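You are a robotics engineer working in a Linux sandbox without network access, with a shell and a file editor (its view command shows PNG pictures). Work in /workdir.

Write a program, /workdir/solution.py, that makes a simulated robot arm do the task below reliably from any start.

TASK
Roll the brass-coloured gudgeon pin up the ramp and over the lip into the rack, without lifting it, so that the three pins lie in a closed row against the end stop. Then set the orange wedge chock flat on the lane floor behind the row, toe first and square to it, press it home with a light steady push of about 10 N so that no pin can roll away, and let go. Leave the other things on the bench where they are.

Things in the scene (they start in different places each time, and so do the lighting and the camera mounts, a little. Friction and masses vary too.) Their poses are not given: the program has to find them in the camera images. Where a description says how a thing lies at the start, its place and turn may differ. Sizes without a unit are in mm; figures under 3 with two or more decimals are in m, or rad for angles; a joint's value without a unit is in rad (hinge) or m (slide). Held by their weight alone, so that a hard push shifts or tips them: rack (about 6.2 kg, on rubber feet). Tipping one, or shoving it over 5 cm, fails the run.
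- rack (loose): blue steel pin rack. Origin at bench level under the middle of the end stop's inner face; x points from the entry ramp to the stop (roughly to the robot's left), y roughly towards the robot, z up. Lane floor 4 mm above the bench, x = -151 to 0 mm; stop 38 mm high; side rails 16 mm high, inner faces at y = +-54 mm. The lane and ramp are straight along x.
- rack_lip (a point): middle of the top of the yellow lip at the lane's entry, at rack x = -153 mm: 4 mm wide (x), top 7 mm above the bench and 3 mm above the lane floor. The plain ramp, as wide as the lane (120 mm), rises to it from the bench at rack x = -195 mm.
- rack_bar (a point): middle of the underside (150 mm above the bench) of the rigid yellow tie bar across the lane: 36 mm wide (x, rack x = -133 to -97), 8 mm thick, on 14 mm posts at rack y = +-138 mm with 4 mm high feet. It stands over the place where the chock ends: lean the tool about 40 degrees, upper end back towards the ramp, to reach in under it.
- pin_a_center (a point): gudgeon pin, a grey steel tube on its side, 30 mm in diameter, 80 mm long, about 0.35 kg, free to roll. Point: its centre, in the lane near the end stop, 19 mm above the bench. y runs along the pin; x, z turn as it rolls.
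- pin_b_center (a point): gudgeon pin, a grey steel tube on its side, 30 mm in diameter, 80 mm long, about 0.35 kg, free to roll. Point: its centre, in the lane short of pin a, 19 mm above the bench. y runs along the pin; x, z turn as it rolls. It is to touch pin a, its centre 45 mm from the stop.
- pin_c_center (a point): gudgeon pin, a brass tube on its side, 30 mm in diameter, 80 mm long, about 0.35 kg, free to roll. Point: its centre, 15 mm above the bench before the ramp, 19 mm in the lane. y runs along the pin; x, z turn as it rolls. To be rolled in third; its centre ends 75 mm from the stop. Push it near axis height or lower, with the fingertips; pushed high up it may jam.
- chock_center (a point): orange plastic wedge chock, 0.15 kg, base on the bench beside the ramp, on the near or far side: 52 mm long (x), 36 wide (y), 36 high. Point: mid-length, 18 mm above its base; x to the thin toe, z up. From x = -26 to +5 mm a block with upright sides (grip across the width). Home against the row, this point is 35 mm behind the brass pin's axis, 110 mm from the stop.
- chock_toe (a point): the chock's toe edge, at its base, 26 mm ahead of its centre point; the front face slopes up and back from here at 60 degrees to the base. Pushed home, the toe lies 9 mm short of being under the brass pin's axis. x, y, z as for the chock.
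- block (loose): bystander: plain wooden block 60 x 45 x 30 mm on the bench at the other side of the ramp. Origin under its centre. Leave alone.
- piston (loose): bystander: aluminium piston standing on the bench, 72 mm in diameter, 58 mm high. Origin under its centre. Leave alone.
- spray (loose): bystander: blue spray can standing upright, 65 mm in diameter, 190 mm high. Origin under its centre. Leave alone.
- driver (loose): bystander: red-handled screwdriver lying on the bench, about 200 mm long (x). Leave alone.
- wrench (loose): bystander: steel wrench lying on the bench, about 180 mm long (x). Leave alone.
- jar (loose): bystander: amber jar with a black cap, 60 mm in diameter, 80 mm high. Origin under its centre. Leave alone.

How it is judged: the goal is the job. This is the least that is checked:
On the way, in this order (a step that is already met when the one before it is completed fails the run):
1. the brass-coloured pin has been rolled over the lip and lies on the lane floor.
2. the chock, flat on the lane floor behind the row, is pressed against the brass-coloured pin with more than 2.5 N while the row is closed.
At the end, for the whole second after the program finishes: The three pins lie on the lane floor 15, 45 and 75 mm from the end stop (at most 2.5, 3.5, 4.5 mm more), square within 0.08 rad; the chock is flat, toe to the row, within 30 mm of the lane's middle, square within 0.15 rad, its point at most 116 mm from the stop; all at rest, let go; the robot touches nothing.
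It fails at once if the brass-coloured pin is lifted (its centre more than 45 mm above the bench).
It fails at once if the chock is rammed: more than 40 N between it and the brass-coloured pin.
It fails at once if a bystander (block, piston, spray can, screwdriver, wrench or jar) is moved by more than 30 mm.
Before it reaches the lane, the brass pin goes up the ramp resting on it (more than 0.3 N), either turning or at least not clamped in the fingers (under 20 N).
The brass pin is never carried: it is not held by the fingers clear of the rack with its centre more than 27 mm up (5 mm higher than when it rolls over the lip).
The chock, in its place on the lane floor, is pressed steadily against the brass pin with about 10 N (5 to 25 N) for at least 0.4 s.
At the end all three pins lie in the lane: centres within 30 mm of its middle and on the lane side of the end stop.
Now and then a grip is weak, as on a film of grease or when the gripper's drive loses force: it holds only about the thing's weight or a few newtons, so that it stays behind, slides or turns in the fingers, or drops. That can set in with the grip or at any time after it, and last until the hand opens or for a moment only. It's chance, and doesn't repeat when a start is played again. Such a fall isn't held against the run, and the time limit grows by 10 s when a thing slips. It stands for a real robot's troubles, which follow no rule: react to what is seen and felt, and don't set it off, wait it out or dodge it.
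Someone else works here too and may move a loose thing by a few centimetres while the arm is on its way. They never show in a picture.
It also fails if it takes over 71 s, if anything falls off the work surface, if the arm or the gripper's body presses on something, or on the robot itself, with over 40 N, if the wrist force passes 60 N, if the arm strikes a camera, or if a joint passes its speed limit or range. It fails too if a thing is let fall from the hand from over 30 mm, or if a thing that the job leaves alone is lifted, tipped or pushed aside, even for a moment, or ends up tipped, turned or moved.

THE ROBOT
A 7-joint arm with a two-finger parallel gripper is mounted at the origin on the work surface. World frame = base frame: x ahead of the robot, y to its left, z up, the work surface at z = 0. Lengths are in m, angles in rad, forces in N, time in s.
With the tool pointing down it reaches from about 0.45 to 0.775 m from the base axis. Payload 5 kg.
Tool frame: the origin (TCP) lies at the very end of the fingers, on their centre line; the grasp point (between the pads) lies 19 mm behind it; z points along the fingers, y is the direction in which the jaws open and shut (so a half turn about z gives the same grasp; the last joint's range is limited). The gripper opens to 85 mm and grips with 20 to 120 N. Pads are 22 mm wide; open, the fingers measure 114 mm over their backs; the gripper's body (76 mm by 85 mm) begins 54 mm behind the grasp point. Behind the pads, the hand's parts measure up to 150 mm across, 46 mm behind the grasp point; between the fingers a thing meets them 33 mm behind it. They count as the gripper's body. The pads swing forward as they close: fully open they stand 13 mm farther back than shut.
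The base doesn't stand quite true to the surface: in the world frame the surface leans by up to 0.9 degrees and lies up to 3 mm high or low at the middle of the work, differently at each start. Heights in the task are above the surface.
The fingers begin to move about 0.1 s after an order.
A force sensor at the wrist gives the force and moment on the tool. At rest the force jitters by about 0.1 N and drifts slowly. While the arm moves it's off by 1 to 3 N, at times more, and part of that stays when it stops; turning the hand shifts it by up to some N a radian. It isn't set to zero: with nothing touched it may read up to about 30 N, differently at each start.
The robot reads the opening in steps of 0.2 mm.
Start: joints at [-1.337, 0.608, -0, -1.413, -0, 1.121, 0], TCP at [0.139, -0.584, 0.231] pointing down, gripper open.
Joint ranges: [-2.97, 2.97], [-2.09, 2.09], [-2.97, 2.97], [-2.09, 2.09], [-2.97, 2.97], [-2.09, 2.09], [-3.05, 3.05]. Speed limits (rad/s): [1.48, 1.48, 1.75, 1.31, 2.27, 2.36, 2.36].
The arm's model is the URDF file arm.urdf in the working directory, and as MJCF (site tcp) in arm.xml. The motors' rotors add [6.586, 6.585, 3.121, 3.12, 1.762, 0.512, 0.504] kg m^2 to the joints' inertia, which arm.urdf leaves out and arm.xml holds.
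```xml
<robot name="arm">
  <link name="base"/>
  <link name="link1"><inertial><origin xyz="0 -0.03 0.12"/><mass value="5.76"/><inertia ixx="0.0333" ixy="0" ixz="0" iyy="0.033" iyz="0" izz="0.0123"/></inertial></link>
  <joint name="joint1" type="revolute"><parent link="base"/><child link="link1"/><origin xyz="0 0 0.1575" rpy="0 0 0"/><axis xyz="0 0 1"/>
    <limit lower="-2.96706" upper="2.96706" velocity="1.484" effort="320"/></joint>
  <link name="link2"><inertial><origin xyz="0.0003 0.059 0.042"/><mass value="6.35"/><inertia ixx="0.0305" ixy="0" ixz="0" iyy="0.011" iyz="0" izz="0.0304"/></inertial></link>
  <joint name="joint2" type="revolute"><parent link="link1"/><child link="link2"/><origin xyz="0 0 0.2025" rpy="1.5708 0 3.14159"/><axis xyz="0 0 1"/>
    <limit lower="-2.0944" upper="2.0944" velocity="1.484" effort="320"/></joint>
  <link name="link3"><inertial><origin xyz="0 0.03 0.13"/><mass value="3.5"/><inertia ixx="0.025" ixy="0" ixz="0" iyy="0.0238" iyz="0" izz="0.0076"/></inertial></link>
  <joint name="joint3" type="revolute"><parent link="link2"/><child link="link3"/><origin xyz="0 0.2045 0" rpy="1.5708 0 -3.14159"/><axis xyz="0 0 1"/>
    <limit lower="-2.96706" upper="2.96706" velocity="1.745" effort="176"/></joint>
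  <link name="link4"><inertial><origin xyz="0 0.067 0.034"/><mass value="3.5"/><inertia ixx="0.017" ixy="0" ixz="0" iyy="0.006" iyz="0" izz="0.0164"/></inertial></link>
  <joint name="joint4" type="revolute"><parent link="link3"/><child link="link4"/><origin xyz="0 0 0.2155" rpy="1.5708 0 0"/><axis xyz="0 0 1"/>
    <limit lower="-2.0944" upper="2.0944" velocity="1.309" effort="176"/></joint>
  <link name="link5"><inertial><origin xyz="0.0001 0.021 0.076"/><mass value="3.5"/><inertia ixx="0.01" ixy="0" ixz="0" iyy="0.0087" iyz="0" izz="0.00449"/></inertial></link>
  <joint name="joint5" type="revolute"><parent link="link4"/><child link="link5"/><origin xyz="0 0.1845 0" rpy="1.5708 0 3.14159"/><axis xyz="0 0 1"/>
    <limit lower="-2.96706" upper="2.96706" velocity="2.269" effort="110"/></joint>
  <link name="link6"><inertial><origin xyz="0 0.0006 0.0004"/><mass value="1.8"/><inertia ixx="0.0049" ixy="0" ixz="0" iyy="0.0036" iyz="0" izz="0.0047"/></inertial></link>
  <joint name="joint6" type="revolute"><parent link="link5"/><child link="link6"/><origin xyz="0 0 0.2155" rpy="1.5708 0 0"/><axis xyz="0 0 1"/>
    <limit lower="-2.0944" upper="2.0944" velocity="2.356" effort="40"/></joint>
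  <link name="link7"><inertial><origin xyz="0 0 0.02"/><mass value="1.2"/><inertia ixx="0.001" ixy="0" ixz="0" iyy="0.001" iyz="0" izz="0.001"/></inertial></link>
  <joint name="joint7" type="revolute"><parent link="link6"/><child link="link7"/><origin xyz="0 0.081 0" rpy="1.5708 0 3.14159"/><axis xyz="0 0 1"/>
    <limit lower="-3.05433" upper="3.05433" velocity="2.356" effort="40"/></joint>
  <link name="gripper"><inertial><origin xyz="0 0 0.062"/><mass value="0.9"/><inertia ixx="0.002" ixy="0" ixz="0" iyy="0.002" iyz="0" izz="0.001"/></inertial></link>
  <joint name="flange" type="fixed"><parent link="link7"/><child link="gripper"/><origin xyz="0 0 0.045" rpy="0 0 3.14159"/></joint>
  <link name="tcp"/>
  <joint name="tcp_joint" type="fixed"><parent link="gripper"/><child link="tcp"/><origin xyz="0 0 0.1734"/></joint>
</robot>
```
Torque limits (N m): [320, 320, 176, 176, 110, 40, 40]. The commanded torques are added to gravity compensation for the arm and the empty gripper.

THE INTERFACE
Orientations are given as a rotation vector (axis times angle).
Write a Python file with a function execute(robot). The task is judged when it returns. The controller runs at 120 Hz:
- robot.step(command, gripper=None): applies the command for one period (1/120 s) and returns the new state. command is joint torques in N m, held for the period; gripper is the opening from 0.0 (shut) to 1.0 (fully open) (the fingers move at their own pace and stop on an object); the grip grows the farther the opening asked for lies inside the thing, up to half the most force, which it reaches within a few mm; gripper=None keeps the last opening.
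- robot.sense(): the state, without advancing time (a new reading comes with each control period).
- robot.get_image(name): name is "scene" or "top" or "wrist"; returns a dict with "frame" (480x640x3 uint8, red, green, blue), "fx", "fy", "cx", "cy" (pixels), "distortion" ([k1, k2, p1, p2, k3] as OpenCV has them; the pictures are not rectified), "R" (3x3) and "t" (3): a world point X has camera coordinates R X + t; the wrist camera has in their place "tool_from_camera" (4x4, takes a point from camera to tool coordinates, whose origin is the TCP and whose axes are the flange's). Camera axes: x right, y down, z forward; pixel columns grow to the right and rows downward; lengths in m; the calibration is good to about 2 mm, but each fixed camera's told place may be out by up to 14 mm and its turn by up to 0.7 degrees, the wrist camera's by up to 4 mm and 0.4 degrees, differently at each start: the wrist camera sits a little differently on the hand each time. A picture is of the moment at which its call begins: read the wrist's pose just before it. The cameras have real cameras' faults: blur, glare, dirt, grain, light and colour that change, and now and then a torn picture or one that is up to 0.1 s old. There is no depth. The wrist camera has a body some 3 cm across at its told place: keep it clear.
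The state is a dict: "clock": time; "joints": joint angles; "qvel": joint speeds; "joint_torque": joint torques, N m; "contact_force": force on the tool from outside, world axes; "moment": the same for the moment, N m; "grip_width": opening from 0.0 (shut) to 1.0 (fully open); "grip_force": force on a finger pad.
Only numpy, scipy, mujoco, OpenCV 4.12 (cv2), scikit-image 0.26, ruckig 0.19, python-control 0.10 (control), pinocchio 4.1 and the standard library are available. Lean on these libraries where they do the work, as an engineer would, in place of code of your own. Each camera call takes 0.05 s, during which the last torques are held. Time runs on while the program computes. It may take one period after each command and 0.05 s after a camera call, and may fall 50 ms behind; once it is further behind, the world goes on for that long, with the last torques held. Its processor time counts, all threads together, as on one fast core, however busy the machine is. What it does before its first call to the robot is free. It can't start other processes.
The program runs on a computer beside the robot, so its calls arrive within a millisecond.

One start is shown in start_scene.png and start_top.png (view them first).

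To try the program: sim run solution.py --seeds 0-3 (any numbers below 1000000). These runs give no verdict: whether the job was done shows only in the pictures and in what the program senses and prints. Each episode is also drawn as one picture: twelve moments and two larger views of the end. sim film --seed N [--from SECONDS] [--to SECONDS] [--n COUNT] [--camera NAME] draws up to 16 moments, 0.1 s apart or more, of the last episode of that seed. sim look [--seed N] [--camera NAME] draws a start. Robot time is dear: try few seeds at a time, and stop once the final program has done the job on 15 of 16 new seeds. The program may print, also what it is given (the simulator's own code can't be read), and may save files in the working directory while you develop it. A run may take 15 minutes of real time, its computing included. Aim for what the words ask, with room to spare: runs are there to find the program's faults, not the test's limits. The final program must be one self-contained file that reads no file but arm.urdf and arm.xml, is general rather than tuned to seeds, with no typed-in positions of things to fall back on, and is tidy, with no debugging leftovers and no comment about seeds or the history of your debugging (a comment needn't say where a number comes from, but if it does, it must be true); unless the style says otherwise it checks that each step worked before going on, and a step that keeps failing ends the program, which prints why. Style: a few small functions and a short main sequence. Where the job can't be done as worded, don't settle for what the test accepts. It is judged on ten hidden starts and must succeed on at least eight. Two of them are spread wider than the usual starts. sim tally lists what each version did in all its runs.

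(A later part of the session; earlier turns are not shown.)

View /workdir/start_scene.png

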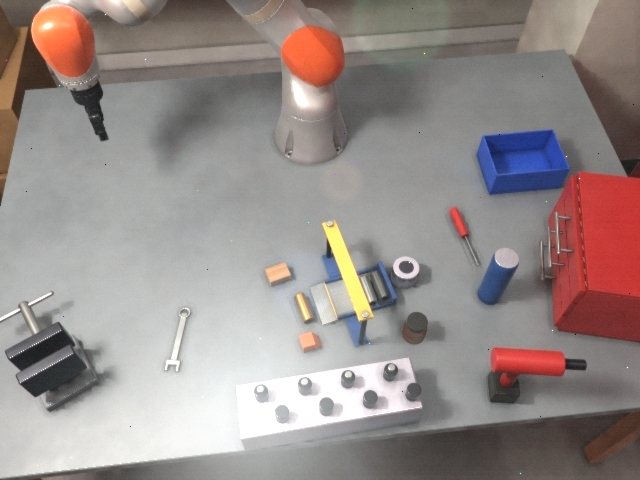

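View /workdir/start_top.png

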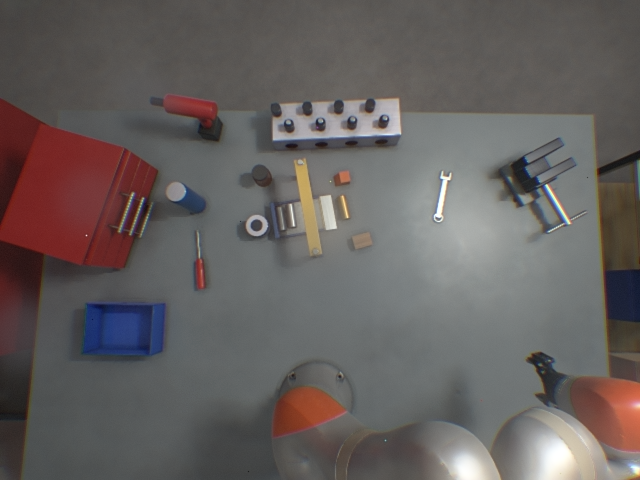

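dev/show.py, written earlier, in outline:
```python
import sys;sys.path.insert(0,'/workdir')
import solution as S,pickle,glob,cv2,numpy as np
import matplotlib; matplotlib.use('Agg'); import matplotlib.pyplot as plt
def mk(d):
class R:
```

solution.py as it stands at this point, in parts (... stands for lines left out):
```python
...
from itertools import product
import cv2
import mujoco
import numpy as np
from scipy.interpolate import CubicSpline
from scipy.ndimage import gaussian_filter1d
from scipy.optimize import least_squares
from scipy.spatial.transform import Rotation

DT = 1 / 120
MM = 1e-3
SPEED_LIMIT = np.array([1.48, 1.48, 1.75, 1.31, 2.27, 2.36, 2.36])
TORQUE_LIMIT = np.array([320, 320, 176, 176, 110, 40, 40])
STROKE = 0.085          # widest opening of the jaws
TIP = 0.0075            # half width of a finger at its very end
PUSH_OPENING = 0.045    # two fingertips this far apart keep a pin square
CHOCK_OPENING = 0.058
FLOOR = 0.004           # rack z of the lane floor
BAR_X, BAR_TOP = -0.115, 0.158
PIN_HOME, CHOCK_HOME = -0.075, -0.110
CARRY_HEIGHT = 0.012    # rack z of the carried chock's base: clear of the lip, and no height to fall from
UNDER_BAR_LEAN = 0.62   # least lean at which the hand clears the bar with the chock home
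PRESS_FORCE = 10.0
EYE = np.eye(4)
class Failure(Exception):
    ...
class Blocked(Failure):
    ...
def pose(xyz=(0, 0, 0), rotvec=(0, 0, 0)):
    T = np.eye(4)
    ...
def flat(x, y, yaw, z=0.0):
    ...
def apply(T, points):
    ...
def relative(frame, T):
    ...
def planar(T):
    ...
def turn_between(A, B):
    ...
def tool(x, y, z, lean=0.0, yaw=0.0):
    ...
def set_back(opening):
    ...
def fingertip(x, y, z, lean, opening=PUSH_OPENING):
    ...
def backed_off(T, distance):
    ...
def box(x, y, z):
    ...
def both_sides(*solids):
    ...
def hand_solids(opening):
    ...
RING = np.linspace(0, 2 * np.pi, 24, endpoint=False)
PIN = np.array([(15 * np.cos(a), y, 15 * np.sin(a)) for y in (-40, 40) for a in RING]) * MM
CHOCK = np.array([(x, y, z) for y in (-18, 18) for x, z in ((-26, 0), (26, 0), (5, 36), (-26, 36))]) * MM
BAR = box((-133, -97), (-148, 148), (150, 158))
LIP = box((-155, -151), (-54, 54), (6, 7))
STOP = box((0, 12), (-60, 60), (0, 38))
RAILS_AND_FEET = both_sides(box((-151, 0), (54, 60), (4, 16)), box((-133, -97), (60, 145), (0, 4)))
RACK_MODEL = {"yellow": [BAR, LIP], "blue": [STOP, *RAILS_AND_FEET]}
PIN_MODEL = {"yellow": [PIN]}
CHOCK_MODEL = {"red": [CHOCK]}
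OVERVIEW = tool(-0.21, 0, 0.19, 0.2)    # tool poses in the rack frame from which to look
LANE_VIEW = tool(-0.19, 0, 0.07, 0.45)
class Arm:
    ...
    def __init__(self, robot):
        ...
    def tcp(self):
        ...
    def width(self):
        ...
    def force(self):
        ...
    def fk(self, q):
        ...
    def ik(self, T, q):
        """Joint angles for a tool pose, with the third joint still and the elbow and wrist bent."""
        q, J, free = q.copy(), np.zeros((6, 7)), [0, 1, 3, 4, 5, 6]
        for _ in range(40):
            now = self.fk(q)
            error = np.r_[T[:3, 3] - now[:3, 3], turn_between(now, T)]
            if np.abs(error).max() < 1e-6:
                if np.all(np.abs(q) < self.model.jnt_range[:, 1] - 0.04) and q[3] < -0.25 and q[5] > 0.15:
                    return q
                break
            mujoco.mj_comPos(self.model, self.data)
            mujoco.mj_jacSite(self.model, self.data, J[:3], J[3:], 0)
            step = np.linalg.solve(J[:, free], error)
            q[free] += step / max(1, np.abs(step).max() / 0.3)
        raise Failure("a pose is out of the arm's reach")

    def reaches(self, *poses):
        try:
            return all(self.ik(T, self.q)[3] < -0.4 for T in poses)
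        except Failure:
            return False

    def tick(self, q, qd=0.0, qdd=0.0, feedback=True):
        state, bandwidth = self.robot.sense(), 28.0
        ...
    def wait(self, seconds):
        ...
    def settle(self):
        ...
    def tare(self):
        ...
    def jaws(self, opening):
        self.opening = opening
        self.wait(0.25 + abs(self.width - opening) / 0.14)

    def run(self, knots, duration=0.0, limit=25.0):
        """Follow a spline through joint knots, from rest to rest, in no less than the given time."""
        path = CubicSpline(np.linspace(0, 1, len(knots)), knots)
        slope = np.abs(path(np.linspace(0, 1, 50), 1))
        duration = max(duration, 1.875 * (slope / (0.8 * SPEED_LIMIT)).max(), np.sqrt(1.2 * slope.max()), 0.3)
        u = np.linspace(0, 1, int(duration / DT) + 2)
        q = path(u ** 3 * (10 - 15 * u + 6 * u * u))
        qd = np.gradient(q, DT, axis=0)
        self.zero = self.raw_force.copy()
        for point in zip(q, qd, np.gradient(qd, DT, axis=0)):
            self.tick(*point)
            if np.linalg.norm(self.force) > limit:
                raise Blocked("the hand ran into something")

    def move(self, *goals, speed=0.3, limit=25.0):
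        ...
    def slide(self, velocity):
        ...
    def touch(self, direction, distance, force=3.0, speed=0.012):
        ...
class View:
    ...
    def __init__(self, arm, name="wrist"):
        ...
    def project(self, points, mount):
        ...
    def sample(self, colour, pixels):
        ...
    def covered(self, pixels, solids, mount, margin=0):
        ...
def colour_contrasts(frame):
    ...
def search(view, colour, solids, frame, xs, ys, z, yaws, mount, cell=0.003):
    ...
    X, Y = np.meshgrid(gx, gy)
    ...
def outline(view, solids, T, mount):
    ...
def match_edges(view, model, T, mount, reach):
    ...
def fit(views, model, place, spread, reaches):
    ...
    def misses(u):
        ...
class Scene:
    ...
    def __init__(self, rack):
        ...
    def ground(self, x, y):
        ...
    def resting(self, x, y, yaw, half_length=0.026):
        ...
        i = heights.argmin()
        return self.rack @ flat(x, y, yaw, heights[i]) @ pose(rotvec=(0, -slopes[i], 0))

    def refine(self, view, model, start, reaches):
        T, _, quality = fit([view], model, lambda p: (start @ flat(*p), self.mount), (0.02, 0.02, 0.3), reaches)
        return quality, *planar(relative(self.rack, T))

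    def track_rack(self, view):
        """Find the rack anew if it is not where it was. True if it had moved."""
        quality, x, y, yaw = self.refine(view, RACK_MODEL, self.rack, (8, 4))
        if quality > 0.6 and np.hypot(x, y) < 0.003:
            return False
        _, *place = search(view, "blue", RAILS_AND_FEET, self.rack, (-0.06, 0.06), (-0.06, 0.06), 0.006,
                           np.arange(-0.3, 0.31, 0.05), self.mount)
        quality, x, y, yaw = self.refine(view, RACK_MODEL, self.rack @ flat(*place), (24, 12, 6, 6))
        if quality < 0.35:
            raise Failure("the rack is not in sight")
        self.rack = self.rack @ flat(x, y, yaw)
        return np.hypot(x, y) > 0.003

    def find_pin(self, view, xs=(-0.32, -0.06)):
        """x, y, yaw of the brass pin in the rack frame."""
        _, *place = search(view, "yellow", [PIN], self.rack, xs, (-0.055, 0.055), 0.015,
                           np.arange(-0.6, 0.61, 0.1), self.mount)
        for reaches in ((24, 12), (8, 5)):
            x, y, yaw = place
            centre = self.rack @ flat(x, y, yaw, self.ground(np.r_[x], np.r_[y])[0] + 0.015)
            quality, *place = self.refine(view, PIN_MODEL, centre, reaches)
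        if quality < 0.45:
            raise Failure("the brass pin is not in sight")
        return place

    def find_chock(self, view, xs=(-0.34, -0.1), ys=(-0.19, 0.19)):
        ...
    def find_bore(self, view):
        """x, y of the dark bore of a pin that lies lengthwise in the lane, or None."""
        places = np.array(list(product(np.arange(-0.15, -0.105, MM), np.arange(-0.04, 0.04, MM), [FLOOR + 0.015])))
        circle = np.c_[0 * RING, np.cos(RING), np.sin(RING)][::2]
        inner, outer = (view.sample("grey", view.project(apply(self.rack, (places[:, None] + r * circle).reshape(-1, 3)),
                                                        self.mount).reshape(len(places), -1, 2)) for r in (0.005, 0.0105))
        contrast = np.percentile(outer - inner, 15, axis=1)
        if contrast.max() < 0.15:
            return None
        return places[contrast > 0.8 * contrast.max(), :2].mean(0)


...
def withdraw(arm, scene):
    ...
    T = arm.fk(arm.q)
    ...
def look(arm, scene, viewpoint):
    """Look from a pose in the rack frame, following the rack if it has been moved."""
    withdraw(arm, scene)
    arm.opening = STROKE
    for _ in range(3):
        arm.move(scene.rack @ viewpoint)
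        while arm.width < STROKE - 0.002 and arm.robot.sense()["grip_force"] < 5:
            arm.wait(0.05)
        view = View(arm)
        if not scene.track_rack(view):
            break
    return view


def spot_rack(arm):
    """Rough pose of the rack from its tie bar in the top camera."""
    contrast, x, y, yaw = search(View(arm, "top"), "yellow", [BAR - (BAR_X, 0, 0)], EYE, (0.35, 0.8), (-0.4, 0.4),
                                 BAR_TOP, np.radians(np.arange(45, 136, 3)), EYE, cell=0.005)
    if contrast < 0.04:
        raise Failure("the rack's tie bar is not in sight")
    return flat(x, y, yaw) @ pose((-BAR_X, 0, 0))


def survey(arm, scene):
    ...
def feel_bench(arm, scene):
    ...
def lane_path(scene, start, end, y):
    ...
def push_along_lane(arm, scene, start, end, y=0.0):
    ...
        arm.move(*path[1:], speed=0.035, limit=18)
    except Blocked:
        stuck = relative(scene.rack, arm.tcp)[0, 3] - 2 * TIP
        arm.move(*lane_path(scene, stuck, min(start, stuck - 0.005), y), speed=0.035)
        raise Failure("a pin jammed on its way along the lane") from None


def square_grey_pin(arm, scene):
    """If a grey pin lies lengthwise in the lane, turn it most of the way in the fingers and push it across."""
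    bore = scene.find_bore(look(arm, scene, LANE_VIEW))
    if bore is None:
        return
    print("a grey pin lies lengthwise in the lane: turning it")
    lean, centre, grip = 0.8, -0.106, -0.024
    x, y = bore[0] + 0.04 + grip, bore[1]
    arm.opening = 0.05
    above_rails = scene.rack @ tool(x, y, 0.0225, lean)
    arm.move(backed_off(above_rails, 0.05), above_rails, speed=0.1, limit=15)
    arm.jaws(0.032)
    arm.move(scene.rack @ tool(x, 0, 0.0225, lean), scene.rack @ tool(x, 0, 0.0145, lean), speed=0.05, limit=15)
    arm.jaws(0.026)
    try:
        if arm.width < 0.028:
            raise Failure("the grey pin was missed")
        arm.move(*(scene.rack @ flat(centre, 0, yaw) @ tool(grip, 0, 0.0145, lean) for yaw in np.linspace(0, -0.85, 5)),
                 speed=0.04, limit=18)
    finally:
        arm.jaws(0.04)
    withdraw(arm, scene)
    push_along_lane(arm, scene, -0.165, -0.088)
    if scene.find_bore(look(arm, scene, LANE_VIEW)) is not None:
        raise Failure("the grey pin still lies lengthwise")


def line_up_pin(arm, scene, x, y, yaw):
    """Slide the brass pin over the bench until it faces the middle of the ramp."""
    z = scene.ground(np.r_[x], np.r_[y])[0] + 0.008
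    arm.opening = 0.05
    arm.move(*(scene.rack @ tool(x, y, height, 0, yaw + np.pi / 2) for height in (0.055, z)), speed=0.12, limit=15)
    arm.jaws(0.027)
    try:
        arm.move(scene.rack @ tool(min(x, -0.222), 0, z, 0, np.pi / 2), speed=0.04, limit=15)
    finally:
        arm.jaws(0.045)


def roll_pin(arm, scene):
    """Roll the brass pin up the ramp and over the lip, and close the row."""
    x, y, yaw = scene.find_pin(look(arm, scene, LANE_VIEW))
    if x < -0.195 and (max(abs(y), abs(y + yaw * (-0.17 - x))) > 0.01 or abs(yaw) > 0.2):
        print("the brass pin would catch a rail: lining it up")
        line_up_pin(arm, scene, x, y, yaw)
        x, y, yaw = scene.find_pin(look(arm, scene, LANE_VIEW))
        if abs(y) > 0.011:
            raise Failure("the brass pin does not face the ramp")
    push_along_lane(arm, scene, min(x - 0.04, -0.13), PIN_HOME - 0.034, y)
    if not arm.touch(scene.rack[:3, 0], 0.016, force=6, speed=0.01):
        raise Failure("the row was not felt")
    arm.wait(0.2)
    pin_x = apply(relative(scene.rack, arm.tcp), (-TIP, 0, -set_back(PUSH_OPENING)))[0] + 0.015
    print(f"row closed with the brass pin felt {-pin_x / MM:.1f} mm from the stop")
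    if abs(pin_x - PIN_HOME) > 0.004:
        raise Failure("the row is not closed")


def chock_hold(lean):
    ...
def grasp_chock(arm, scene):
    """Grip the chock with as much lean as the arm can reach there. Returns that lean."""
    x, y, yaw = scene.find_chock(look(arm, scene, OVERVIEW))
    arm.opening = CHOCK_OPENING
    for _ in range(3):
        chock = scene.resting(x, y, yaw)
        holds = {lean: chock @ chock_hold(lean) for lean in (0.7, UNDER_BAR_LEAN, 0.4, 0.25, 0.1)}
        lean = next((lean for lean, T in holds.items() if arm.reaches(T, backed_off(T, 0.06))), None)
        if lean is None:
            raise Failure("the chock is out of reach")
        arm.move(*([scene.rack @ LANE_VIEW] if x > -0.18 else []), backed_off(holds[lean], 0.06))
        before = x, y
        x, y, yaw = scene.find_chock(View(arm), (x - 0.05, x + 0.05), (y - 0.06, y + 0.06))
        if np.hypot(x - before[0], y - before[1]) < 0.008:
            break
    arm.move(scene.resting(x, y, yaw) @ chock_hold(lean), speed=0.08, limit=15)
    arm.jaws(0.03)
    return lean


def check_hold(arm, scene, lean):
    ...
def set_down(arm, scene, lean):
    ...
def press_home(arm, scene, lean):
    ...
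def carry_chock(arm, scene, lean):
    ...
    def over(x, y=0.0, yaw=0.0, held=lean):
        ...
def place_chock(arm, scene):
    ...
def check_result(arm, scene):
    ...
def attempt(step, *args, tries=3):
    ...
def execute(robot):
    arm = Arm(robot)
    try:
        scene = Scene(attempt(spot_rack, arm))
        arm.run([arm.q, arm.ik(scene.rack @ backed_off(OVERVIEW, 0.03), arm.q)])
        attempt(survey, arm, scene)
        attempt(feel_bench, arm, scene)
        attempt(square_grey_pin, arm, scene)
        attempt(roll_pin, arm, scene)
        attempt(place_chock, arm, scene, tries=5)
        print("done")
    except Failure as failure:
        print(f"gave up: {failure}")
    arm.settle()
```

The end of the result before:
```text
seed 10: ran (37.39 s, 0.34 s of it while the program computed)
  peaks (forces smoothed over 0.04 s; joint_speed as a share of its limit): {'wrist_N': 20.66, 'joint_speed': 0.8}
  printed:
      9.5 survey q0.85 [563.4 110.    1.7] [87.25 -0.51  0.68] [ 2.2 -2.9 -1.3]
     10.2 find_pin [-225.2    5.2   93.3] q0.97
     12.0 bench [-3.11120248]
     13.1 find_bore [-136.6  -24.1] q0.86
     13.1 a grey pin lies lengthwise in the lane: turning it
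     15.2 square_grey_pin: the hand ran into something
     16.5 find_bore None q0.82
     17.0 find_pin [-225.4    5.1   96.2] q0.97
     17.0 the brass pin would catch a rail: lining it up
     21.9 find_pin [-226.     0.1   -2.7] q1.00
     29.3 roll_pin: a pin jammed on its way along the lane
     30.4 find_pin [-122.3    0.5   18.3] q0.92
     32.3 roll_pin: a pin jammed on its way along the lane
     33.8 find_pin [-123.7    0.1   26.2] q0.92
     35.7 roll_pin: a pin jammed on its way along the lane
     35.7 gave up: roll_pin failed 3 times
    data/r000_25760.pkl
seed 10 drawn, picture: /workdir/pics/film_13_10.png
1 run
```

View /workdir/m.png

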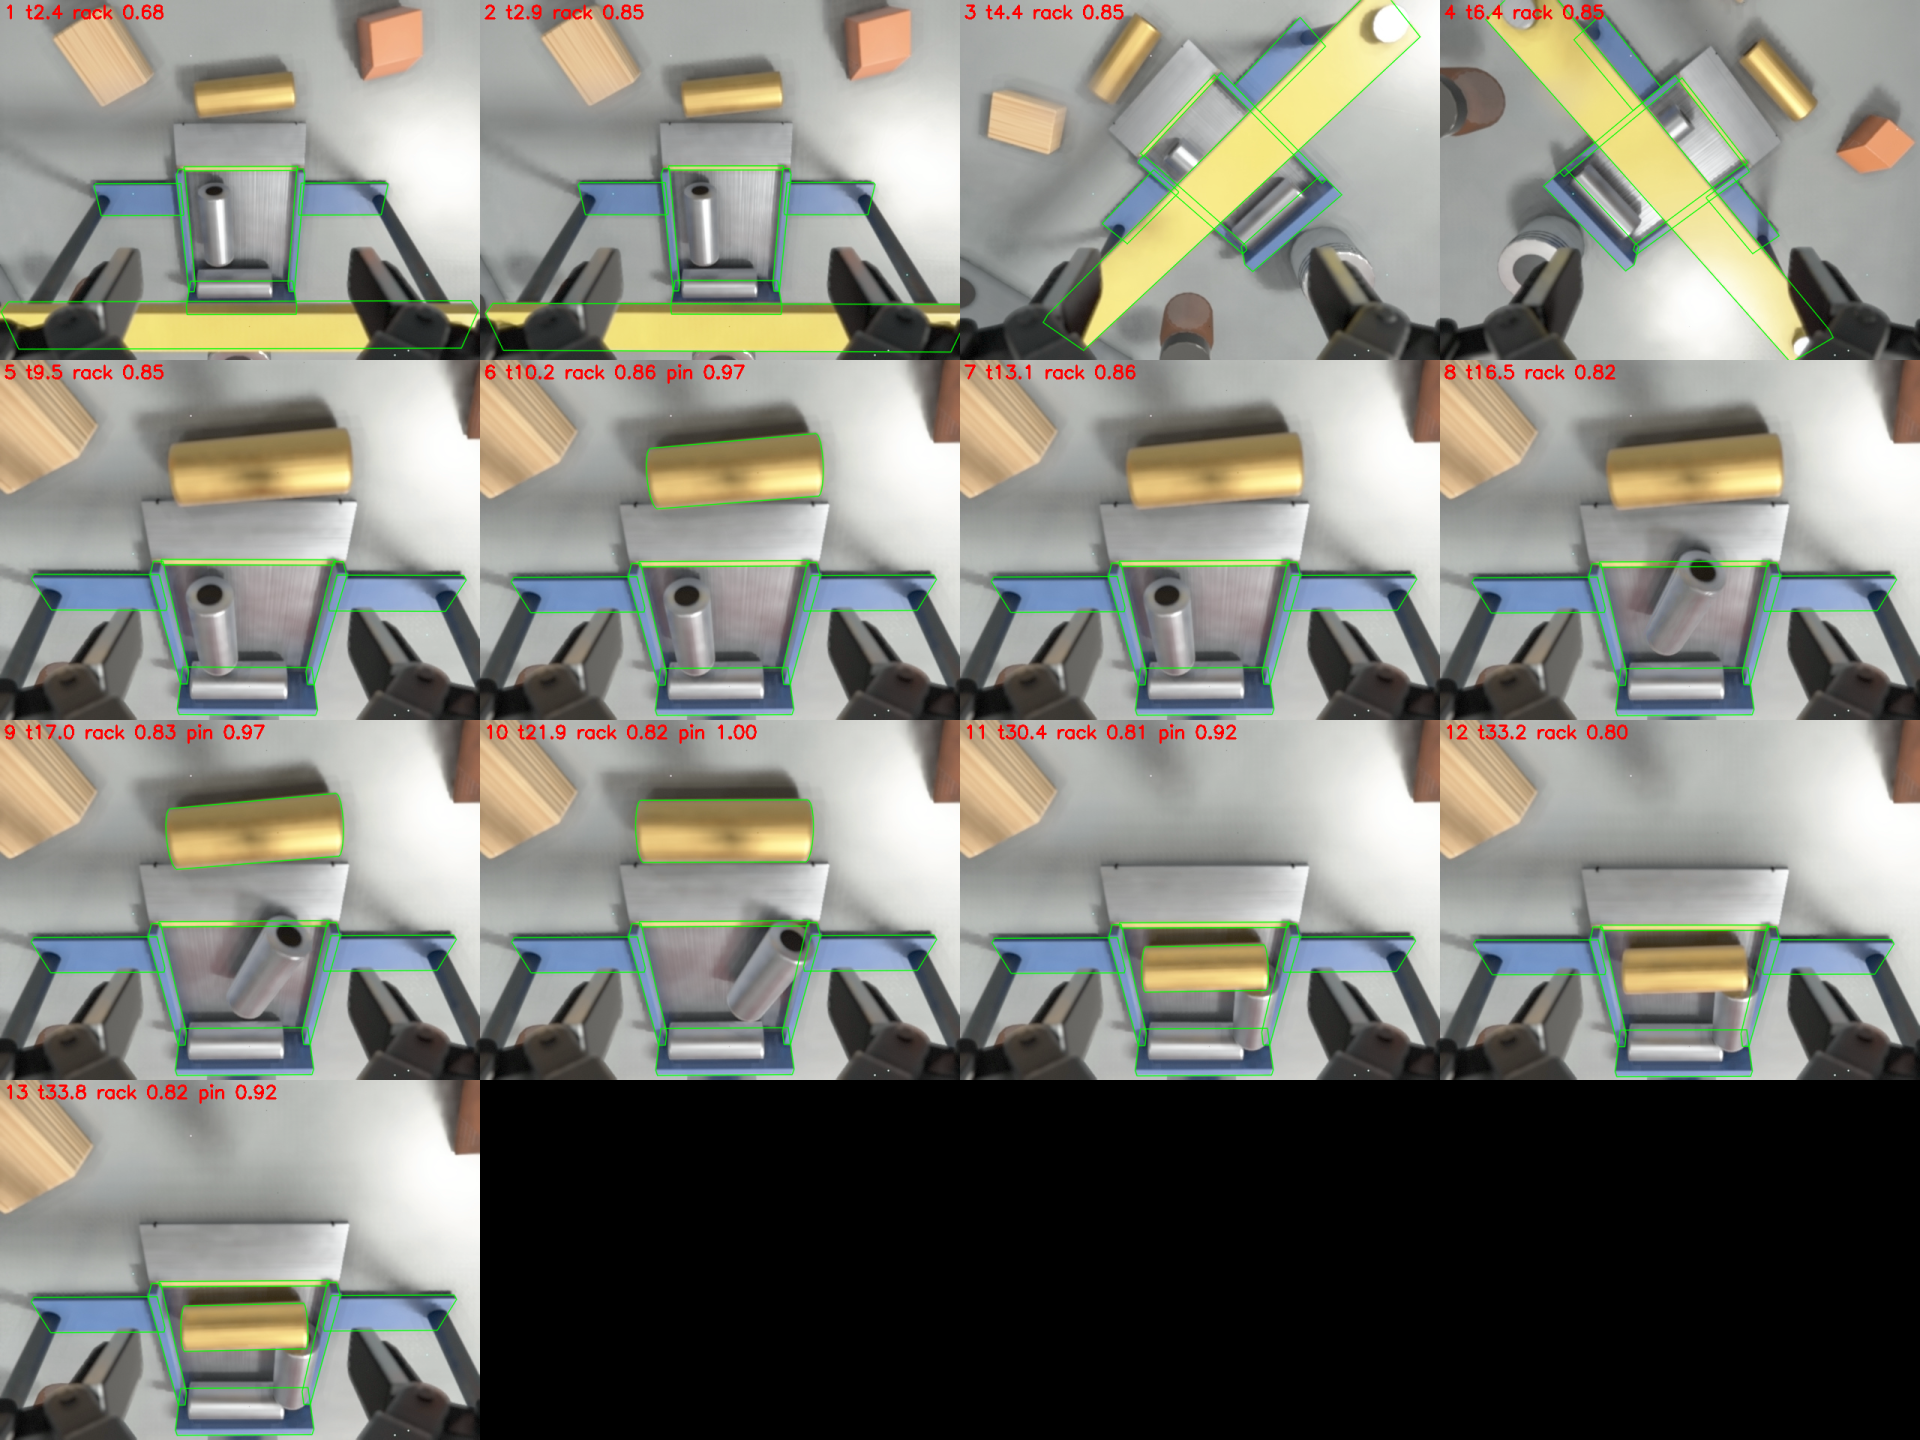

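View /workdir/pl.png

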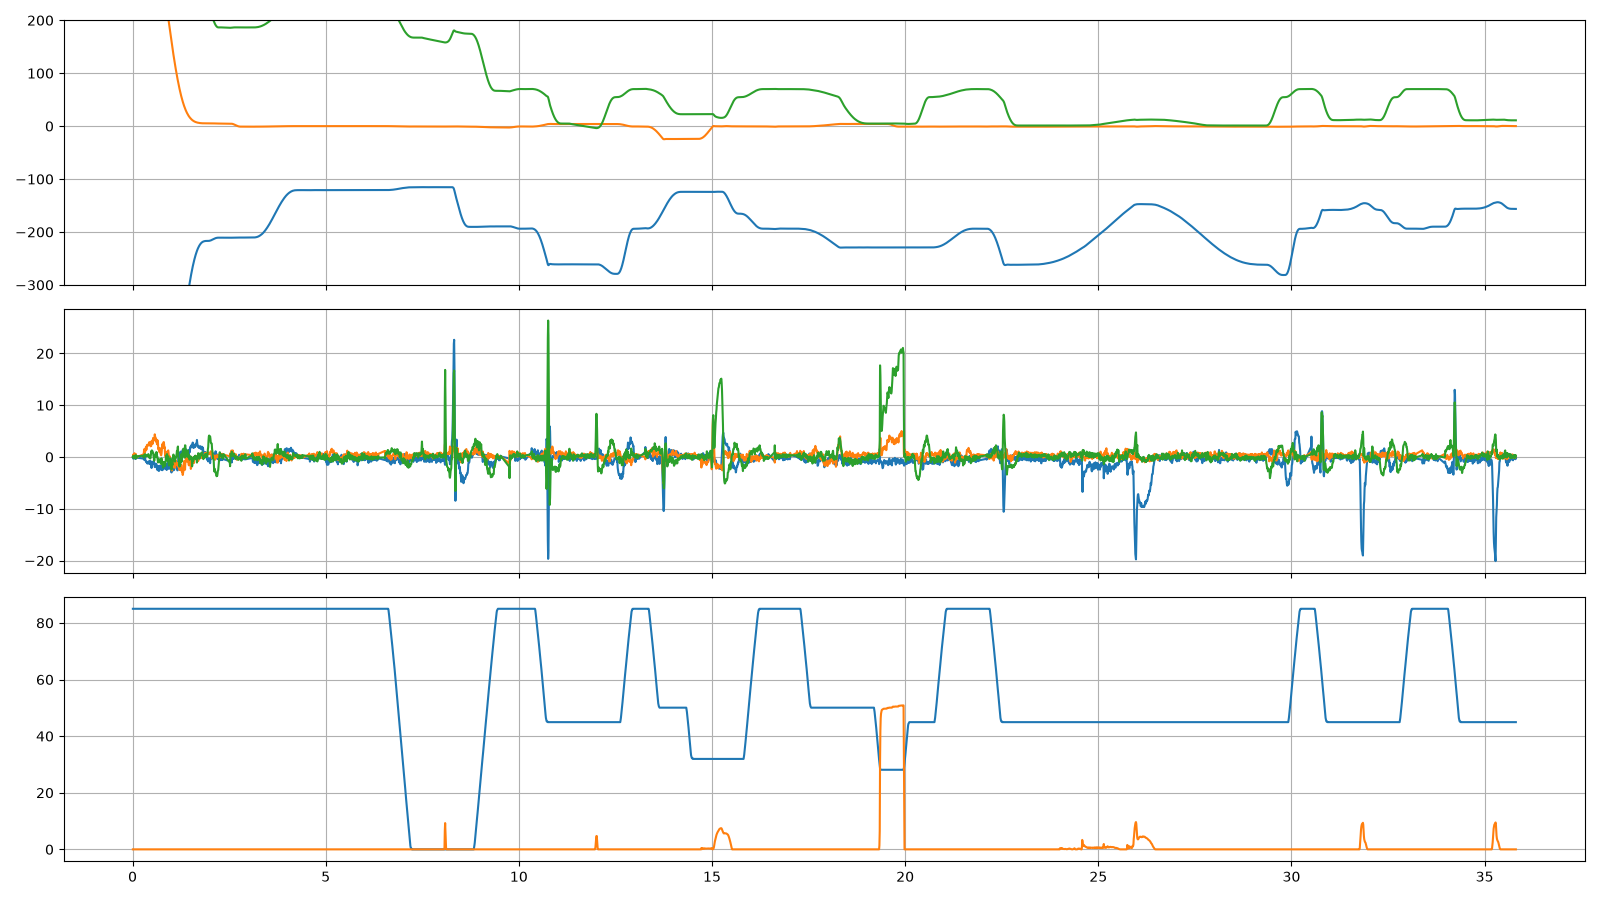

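```bash
cd /workdir; cat > dev/g.py <<'E'
import sys;sys.path.insert(0,'dev')
from show import *
from solution import *
np.set_printoptions(precision=1,suppress=True,linewidth=160)
a=Arm(R())
def hand(cx,psi,rho,lean,grip,dz):
    return flat(cx,0,psi,.0195)@pose(rotvec=(rho,0,0))@tool(grip,0,dz,lean)
def dbar(p):
    return np.hypot(np.maximum(np.maximum(-.133-p[:,0],p[:,0]+.097),0),np.maximum(np.maximum(.15-p[:,2],p[:,2]-.158),0))
def dpost(p): return np.hypot(np.hypot(p[:,0]+.115,abs(p[:,1])-.138),np.maximum(p[:,2]-.15,0))-.007
for lean,rho,cx,psi in((.75,0,-.098,0),(.75,.3,-.106,.7),(.75,.35,-.112,1.3),(.75,.4,-.112,1.3),(.75,.35,-.112,1.15),(.7,.35,-.112,1.2)):
    T=hand(cx,psi,-rho,lean,-.024,-.002)
    pad=np.concatenate(both_sides(box((-7.5,7.5),(19,26.5),(-1.5,)),box((-7,7),(19,34),(-7.5,))));P=apply(T,pad)
    ax=apply(T,np.c_[np.zeros((11,2)),-np.linspace(.073,.173,11)]);w=apply(T,[[0,0,-.217],[0,0,-.299]]);cam=apply(T,[[.079,0,-.144]])
    print(lean,rho,psi,'tcp',T[:3,3]*1e3,'low',P[P[:,2].argmin()]*1e3,'xmin %.0f ymax %.0f'%(P[:,0].min()*1e3,abs(P[:,1]).max()*1e3),'body-bar %.0f post %.0f'%(dbar(ax).min()*1e3-42,dpost(ax).min()*1e3-42),'wrist',dbar(w)*1e3-[60,80],dpost(w)*1e3-[60,80],'cam',cam*1e3)
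for x in (.46,.5,.55,.6,.64):
  for y in (-.08,.05,.17):
    o=[]
    for h in (82,95,110):
      rack=flat(x,y,np.radians(h));q0=a.ik(rack@LANE_VIEW,np.array([0,.9,0,-1.4,.5,1.1,1]))
      best=[]
      for sg in (-1,1):
        q=q0;ok=0
        for psi in np.arange(0,1.31,.1):
          try:q=a.ik(rack@hand(-.112,sg*psi,-sg*min(.35,psi*.4),.75,-.024,-.002),q);ok=psi
          except Failure:break
        best.append(round(float(ok),1))
      o.append(best)
    print(x,y,o)
E
python dev/g.py
```

```text
0.75 0 0 tcp [-122.     0.    17.5] low [-128.5   19.    13.5] xmin -132 ymax 34 body-bar 40 post 100 wrist [ 78.1 128.1] [142.1 179.3] cam [[-278.    0.   69.]]
0.75 0.3 0.7 tcp [-124.   -15.9   17.6] low [-144.5   -1.7    5.9] xmin -153 ymax 47 body-bar 42 post 68 wrist [ 74.8 120.6] [ 98.9 136.9] cam [[-253.1 -104.7   66.8]]
0.75 0.35 1.3 tcp [-117.8  -23.3   17.6] low [-142.2  -23.3    4.8] xmin -152 ymax 42 body-bar 15 post 20 wrist [17.3 49.2] [30.2 74. ] cam [[-176.5 -168.9   66. ]]
0.75 0.4 1.3 tcp [-117.7  -23.3   17.7] low [-141.4  -23.5    3.6] xmin -152 ymax 41 body-bar 20 post 24 wrist [24.  55.8] [36.4 79.3] cam [[-178.7 -168.2   65.1]]
0.75 0.35 1.15 tcp [-121.2  -22.2   17.6] low [-145.3  -18.5    4.8] xmin -155 ymax 44 body-bar 27 post 36 wrist [38.7 74.3] [50.5 91.5] cam [[-201.  -157.3   66. ]]
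0.7 0.35 1.2 tcp [-120.1  -22.6   17.6] low [-144.5  -20.3    5.1] xmin -154 ymax 44 body-bar 21 post 34 wrist [32.1 69.8] [44.4 86.1] cam [[-194.5 -158.    73.3]]
0.46 -0.08 [[1.1, 1.3], [1.3, 1.3], [1.3, 1.3]]
0.46 0.05 [[0.7, 1.3], [1.0, 1.3], [1.3, 1.3]]
0.46 0.17 [[0.2, 1.3], [0.8, 1.3], [1.1, 1.3]]
0.5 -0.08 [[1.2, 1.3], [1.3, 1.3], [1.3, 0.8]]
0.5 0.05 [[0.9, 1.3], [1.2, 1.3], [1.3, 1.3]]
0.5 0.17 [[0.5, 1.3], [0.9, 1.3], [1.3, 1.3]]
0.55 -0.08 [[1.3, 1.3], [1.3, 0.8], [1.3, 0.3]]
0.55 0.05 [[1.0, 1.3], [1.3, 1.3], [1.3, 0.8]]
0.55 0.17 [[0.8, 1.3], [1.2, 1.3], [1.3, 1.0]]
0.6 -0.08 [[1.3, 0.9], [1.3, 0.4], [0.0, 0.0]]
0.6 0.05 [[1.3, 1.3], [1.3, 0.9], [1.3, 0.3]]
0.6 0.17 [[1.1, 1.3], [1.3, 1.1], [1.3, 0.6]]
Traceback (most recent call last):
  File "/workdir/dev/g.py", line 20, in <module>
    rack=flat(x,y,np.radians(h));q0=a.ik(rack@LANE_VIEW,np.array([0,.9,0,-1.4,.5,1.1,1]))
                                    ~~~~^^^^^^^^^^^^^^^^^^^^^^^^^^^^^^^^^^^^^^^^^^^^^^^^^
  File "/workdir/solution.py", line 173, in ik
    raise Failure("a pose is out of the arm's reach")
solution.Failure: a pose is out of the arm's reach
```

```bash
cd /workdir; cat > dev/d.py <<'E'
import sys;sys.path.insert(0,'dev')
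from show import *
from solution import *
im=pickle.load(open(sorted(glob.glob('data/p0*'))[0],'rb'))['top'];out=[]
for s in range(144):
    v=View.__new__(View);v.colours=colour_contrasts(cv2.imread(f'data/top/{s}.png')[...,::-1].copy())
    v.K=np.array([[im["fx"],0,im["cx"]],[0,im["fy"],im["cy"]],[0,0,1]]);v.distortion=np.array(im['distortion']);v.camera=np.linalg.inv(np.r_[np.c_[im["R"],im["t"]],EYE[3:]])
    c,x,y,yaw=search(v,"yellow",[BAR-(BAR_X,0,0)],EYE,(0.35,0.8),(-0.4,0.4),BAR_TOP,np.radians(np.arange(45,136,3)),EYE,cell=0.005)
    r=flat(x,y,yaw)@pose((.115,0,0));c2,cx,cy,_=search(v,"orange",[box((-20,20),(-18,18),(0,))],r,(-.34,-.1),(-.19,.19),.018,[0],EYE)
    w=apply(r@fingertip(-.27,0,0,.35),[0,0,-.299])-[0,0,.36]
    out.append([s,c,*r[:2,3],np.degrees(yaw),np.linalg.norm(w),cx,cy,np.hypot(*apply(r,[cx,cy,0])[:2])])
o=np.array(out);np.set_printoptions(precision=3,suppress=True,linewidth=150)
print(o.min(0),o.max(0),sep='\n');print(o[np.argsort(-o[:,5])[:6]]);print(o[np.argsort(-o[:,8])[:4]]);print(o[np.argsort(o[:,8])[:5]]);print(o[np.argsort(o[:,1])[:4]])
E
python dev/d.py
```

```text
[ 0.     0.18   0.432 -0.065 81.     0.473 -0.28  -0.136  0.415]
[143.      0.41    0.682   0.3   111.      0.777  -0.136   0.125   0.753]
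[[ 46.      0.377   0.607  -0.036  99.      0.777  -0.274   0.095   0.642]
 [ 97.      0.338   0.594   0.087 111.      0.771  -0.277   0.11    0.627]
 [ 54.      0.251   0.607   0.029  99.      0.746  -0.211   0.122   0.556]
 [ 26.      0.34    0.596   0.057 102.      0.74   -0.238   0.113   0.571]
 [142.      0.371   0.569   0.084 108.      0.735  -0.229   0.092   0.576]
 [ 31.      0.324   0.579  -0.055  93.      0.735  -0.25    0.101   0.581]]
[[ 50.      0.333   0.554   0.214 108.      0.685  -0.25   -0.127   0.753]
 [ 45.      0.278   0.55    0.081 105.      0.704  -0.265  -0.121   0.75 ]
 [135.      0.344   0.539   0.082 111.      0.722  -0.241  -0.118   0.742]
 [107.      0.325   0.566   0.097 102.      0.697  -0.253  -0.115   0.742]]
[[132.      0.301   0.439   0.164 108.      0.587  -0.229   0.11    0.415]
 [ 52.      0.351   0.552   0.139  84.      0.566  -0.238   0.119   0.418]
 [ 90.      0.291   0.488   0.114  96.      0.587  -0.22    0.104   0.424]
 [112.      0.335   0.573   0.169  81.      0.556  -0.268   0.113   0.427]
 [124.      0.313   0.451   0.077 102.      0.601  -0.244   0.116   0.43 ]]
[[ 39.      0.18    0.499   0.18   93.      0.555  -0.223  -0.118   0.63 ]
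 [ 72.      0.204   0.557   0.044  84.      0.614  -0.217  -0.121   0.68 ]
 [127.      0.204   0.559   0.089 108.      0.724  -0.238   0.11    0.555]
 [ 11.      0.206   0.527   0.014  84.      0.605  -0.22    0.119   0.431]]
```

```bash
cd /workdir; cat > dev/ed.py <<'E'
def edit(*pairs):
    s=open('/workdir/solution.py').read()
    for a,b in pairs:
        if isinstance(a,tuple):
            i=s.index(a[0]);j=s.index(a[1],i);s=s[:i]+b+s[j:]
        else:
            assert s.count(a)==1,(s.count(a),a);s=s.replace(a,b)
    open('/workdir/solution.py','w').write(s)
E
python - <<'E'
import sys;sys.path.insert(0,'dev')
from ed import edit
edit(
("""        q = path(u ** 3 * (10 - 15 * u + 6 * u * u))
""","""        q = path(np.pad(u ** 3 * (10 - 15 * u + 6 * u * u), 8, "edge"))
        q = gaussian_filter1d(q, 5, axis=0, mode="nearest")    # rounds the path's corners
"""),
("np.sqrt(1.2 * slope.max()), 0.3)","np.sqrt(1.2 * slope.max()), 0.2)"),
("""            return all(self.ik(T, self.q)[3] < -0.4 for T in poses)
        except Failure:
            return False
""","""            q = self.q
            for T in poses:
                q = self.ik(T, q)
                if q[3] > -0.35:
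                    return False
        except Failure:
            return False
        return True
"""),
("    def reaches(self, *poses):\n",'    def reaches(self, *poses):\n        """True if the tool can go through these poses without the elbow nearly straight."""\n'),
("jnt_range[:, 1] - 0.04","jnt_range[:, 1] - 0.03"),
("np.arange(-0.15, -0.105, MM), np.arange(-0.04, 0.04, MM)","np.arange(-0.158, -0.1, MM), np.arange(-0.044, 0.044, MM)"),
(("    def track_rack","    def find_pin"),'''    def track_rack(self, view):
        """Find the rack anew if it is not where it was."""
        quality, x, y, yaw = self.refine(view, RACK_MODEL, self.rack, (8, 4))
        if quality > 0.6 and np.hypot(x, y) < 0.002:
            return
        _, *place = search(view, "blue", RAILS_AND_FEET, self.rack, (-0.06, 0.06), (-0.06, 0.06), 0.006,
                           np.arange(-0.3, 0.31, 0.05), self.mount)
        quality, x, y, yaw = max((quality, x, y, yaw),
                                 self.refine(view, RACK_MODEL, self.rack @ flat(*place), (24, 12, 6, 4)))
        if quality < 0.35:
            raise Failure("the rack is not in sight")
        self.rack = self.rack @ flat(x, y, yaw)

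'''),
(("    for _ in range(3):\n        arm.move(scene.rack @ viewpoint)","def spot_rack"),'''    arm.move(scene.rack @ viewpoint)
    arm.wait(max(0, STROKE - arm.width) / JAW_SPEED)
    view = View(arm)
    scene.track_rack(view)
    return view


'''),
("abs(self.width - opening) / 0.14","abs(self.width - opening) / JAW_SPEED"),
("TIP = 0.0075 ","JAW_SPEED = 0.14\nTIP = 0.0075 "),
(("def square_grey_pin","def line_up_pin"),'''def turn_grey_pin(arm, scene, bore_x, y):
    """Turn a grey pin that lies lengthwise most of the way in the fingers, then push it across the lane."""
    hold = tool(-0.024, 0, -0.0015, 0.8)    # near the pin's end, in a frame at its centre with x along it
    if abs(y) > 0.026:                      # no room for a finger beside the rail: pinch it above the rail
        hold = pose((0, 0, 0.005)) @ hold
    for turn in (-1.2, 1.2, -1.0, 1.0, -0.8, 0.8):
        # Rolling the hand about the pin as it turns keeps the wrist back from the bar.
        path = [scene.rack @ flat(-0.104 - 0.006 * s, 0, turn * s, FLOOR + 0.016) @ pose(rotvec=(-0.21 * turn * s * s, 0, 0)) @ hold
                for s in np.linspace(0, 1, 7)]
        if arm.reaches(*path, backed_off(path[-1], 0.06)):
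            break
    grip = scene.rack @ flat(bore_x + 0.04, y, 0, FLOOR + 0.015) @ hold
    arm.opening = 0.038
    arm.move(backed_off(grip, 0.055))
    arm.move(grip, speed=0.08, limit=12)
    arm.jaws(0.026)
    try:
        if arm.width < 0.027:
            raise Failure("the grey pin was missed")
        arm.move(*path, speed=0.06)
    finally:
        arm.jaws(0.038)
    withdraw(arm, scene)
    arm.move(scene.rack @ LANE_VIEW)
    push_along_lane(arm, scene, -0.165, -0.09)


'''),
("""    arm.jaws(0.027)
    try:
        arm.move(scene.rack @ tool(min(x, -0.222), 0, z, 0, np.pi / 2), speed=0.04, limit=15)""","""    arm.jaws(0.029)
    try:
        arm.move(scene.rack @ tool(min(x, -0.222), 0, z + 0.0005, 0, np.pi / 2), speed=0.03)"""),
(("    x, y, yaw = scene.find_pin(look(arm, scene, LANE_VIEW))\n    if x <","        print(\"the brass pin would"),'''    view = look(arm, scene, LANE_VIEW)
    bore = scene.find_bore(view)
    if bore is not None:
        print("a grey pin lies lengthwise in the lane: turning it")
        turn_grey_pin(arm, scene, *bore)
        view = look(arm, scene, LANE_VIEW)
        if scene.find_bore(view) is not None:
            raise Failure("the grey pin still lies lengthwise")
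    x, y, yaw = scene.find_pin(view)
    if x < -0.195 and (abs(y + yaw * (-0.185 - x)) > 0.012 or abs(yaw) > 0.2):
'''),
("        attempt(square_grey_pin, arm, scene)\n",""),
)
E
sim run dev/run.py --seeds 10; python dev/show.py r001 5
```

View /workdir/m.png

View /workdir/pl.png

```text
seed 10: ran (35.58 s, 0.17 s of it while the program computed)
  peaks (forces smoothed over 0.04 s; joint_speed as a share of its limit): {'wrist_N': 9.1, 'joint_speed': 0.79}
  printed:
      9.9 survey q0.86 [562.9 109.9   1.7] [87.46 -0.49  0.57] [ 1.8 -3.1 -1.3]
     10.5 find_pin [-225.1    5.2   94.3] q0.97
     12.4 bench [-3.04403482]
     13.8 find_bore [-136.4  -24. ] q0.85
     13.8 a grey pin lies lengthwise in the lane: turning it
     27.1 find_bore [-102.   -39.8] q0.84
     27.1 roll_pin: the grey pin still lies lengthwise
     27.7 find_bore [-102.1  -39.8] q0.84
     27.7 a grey pin lies lengthwise in the lane: turning it
     30.2 roll_pin: the grey pin was missed
     31.6 find_bore [-102.2  -40.1] q0.84
     31.6 a grey pin lies lengthwise in the lane: turning it
     34.0 roll_pin: the grey pin was missed
     34.0 gave up: roll_pin failed 3 times
    data/r001_28822.pkl
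seed 10 drawn, picture: /workdir/pics/film_14_10.png
1 run
```

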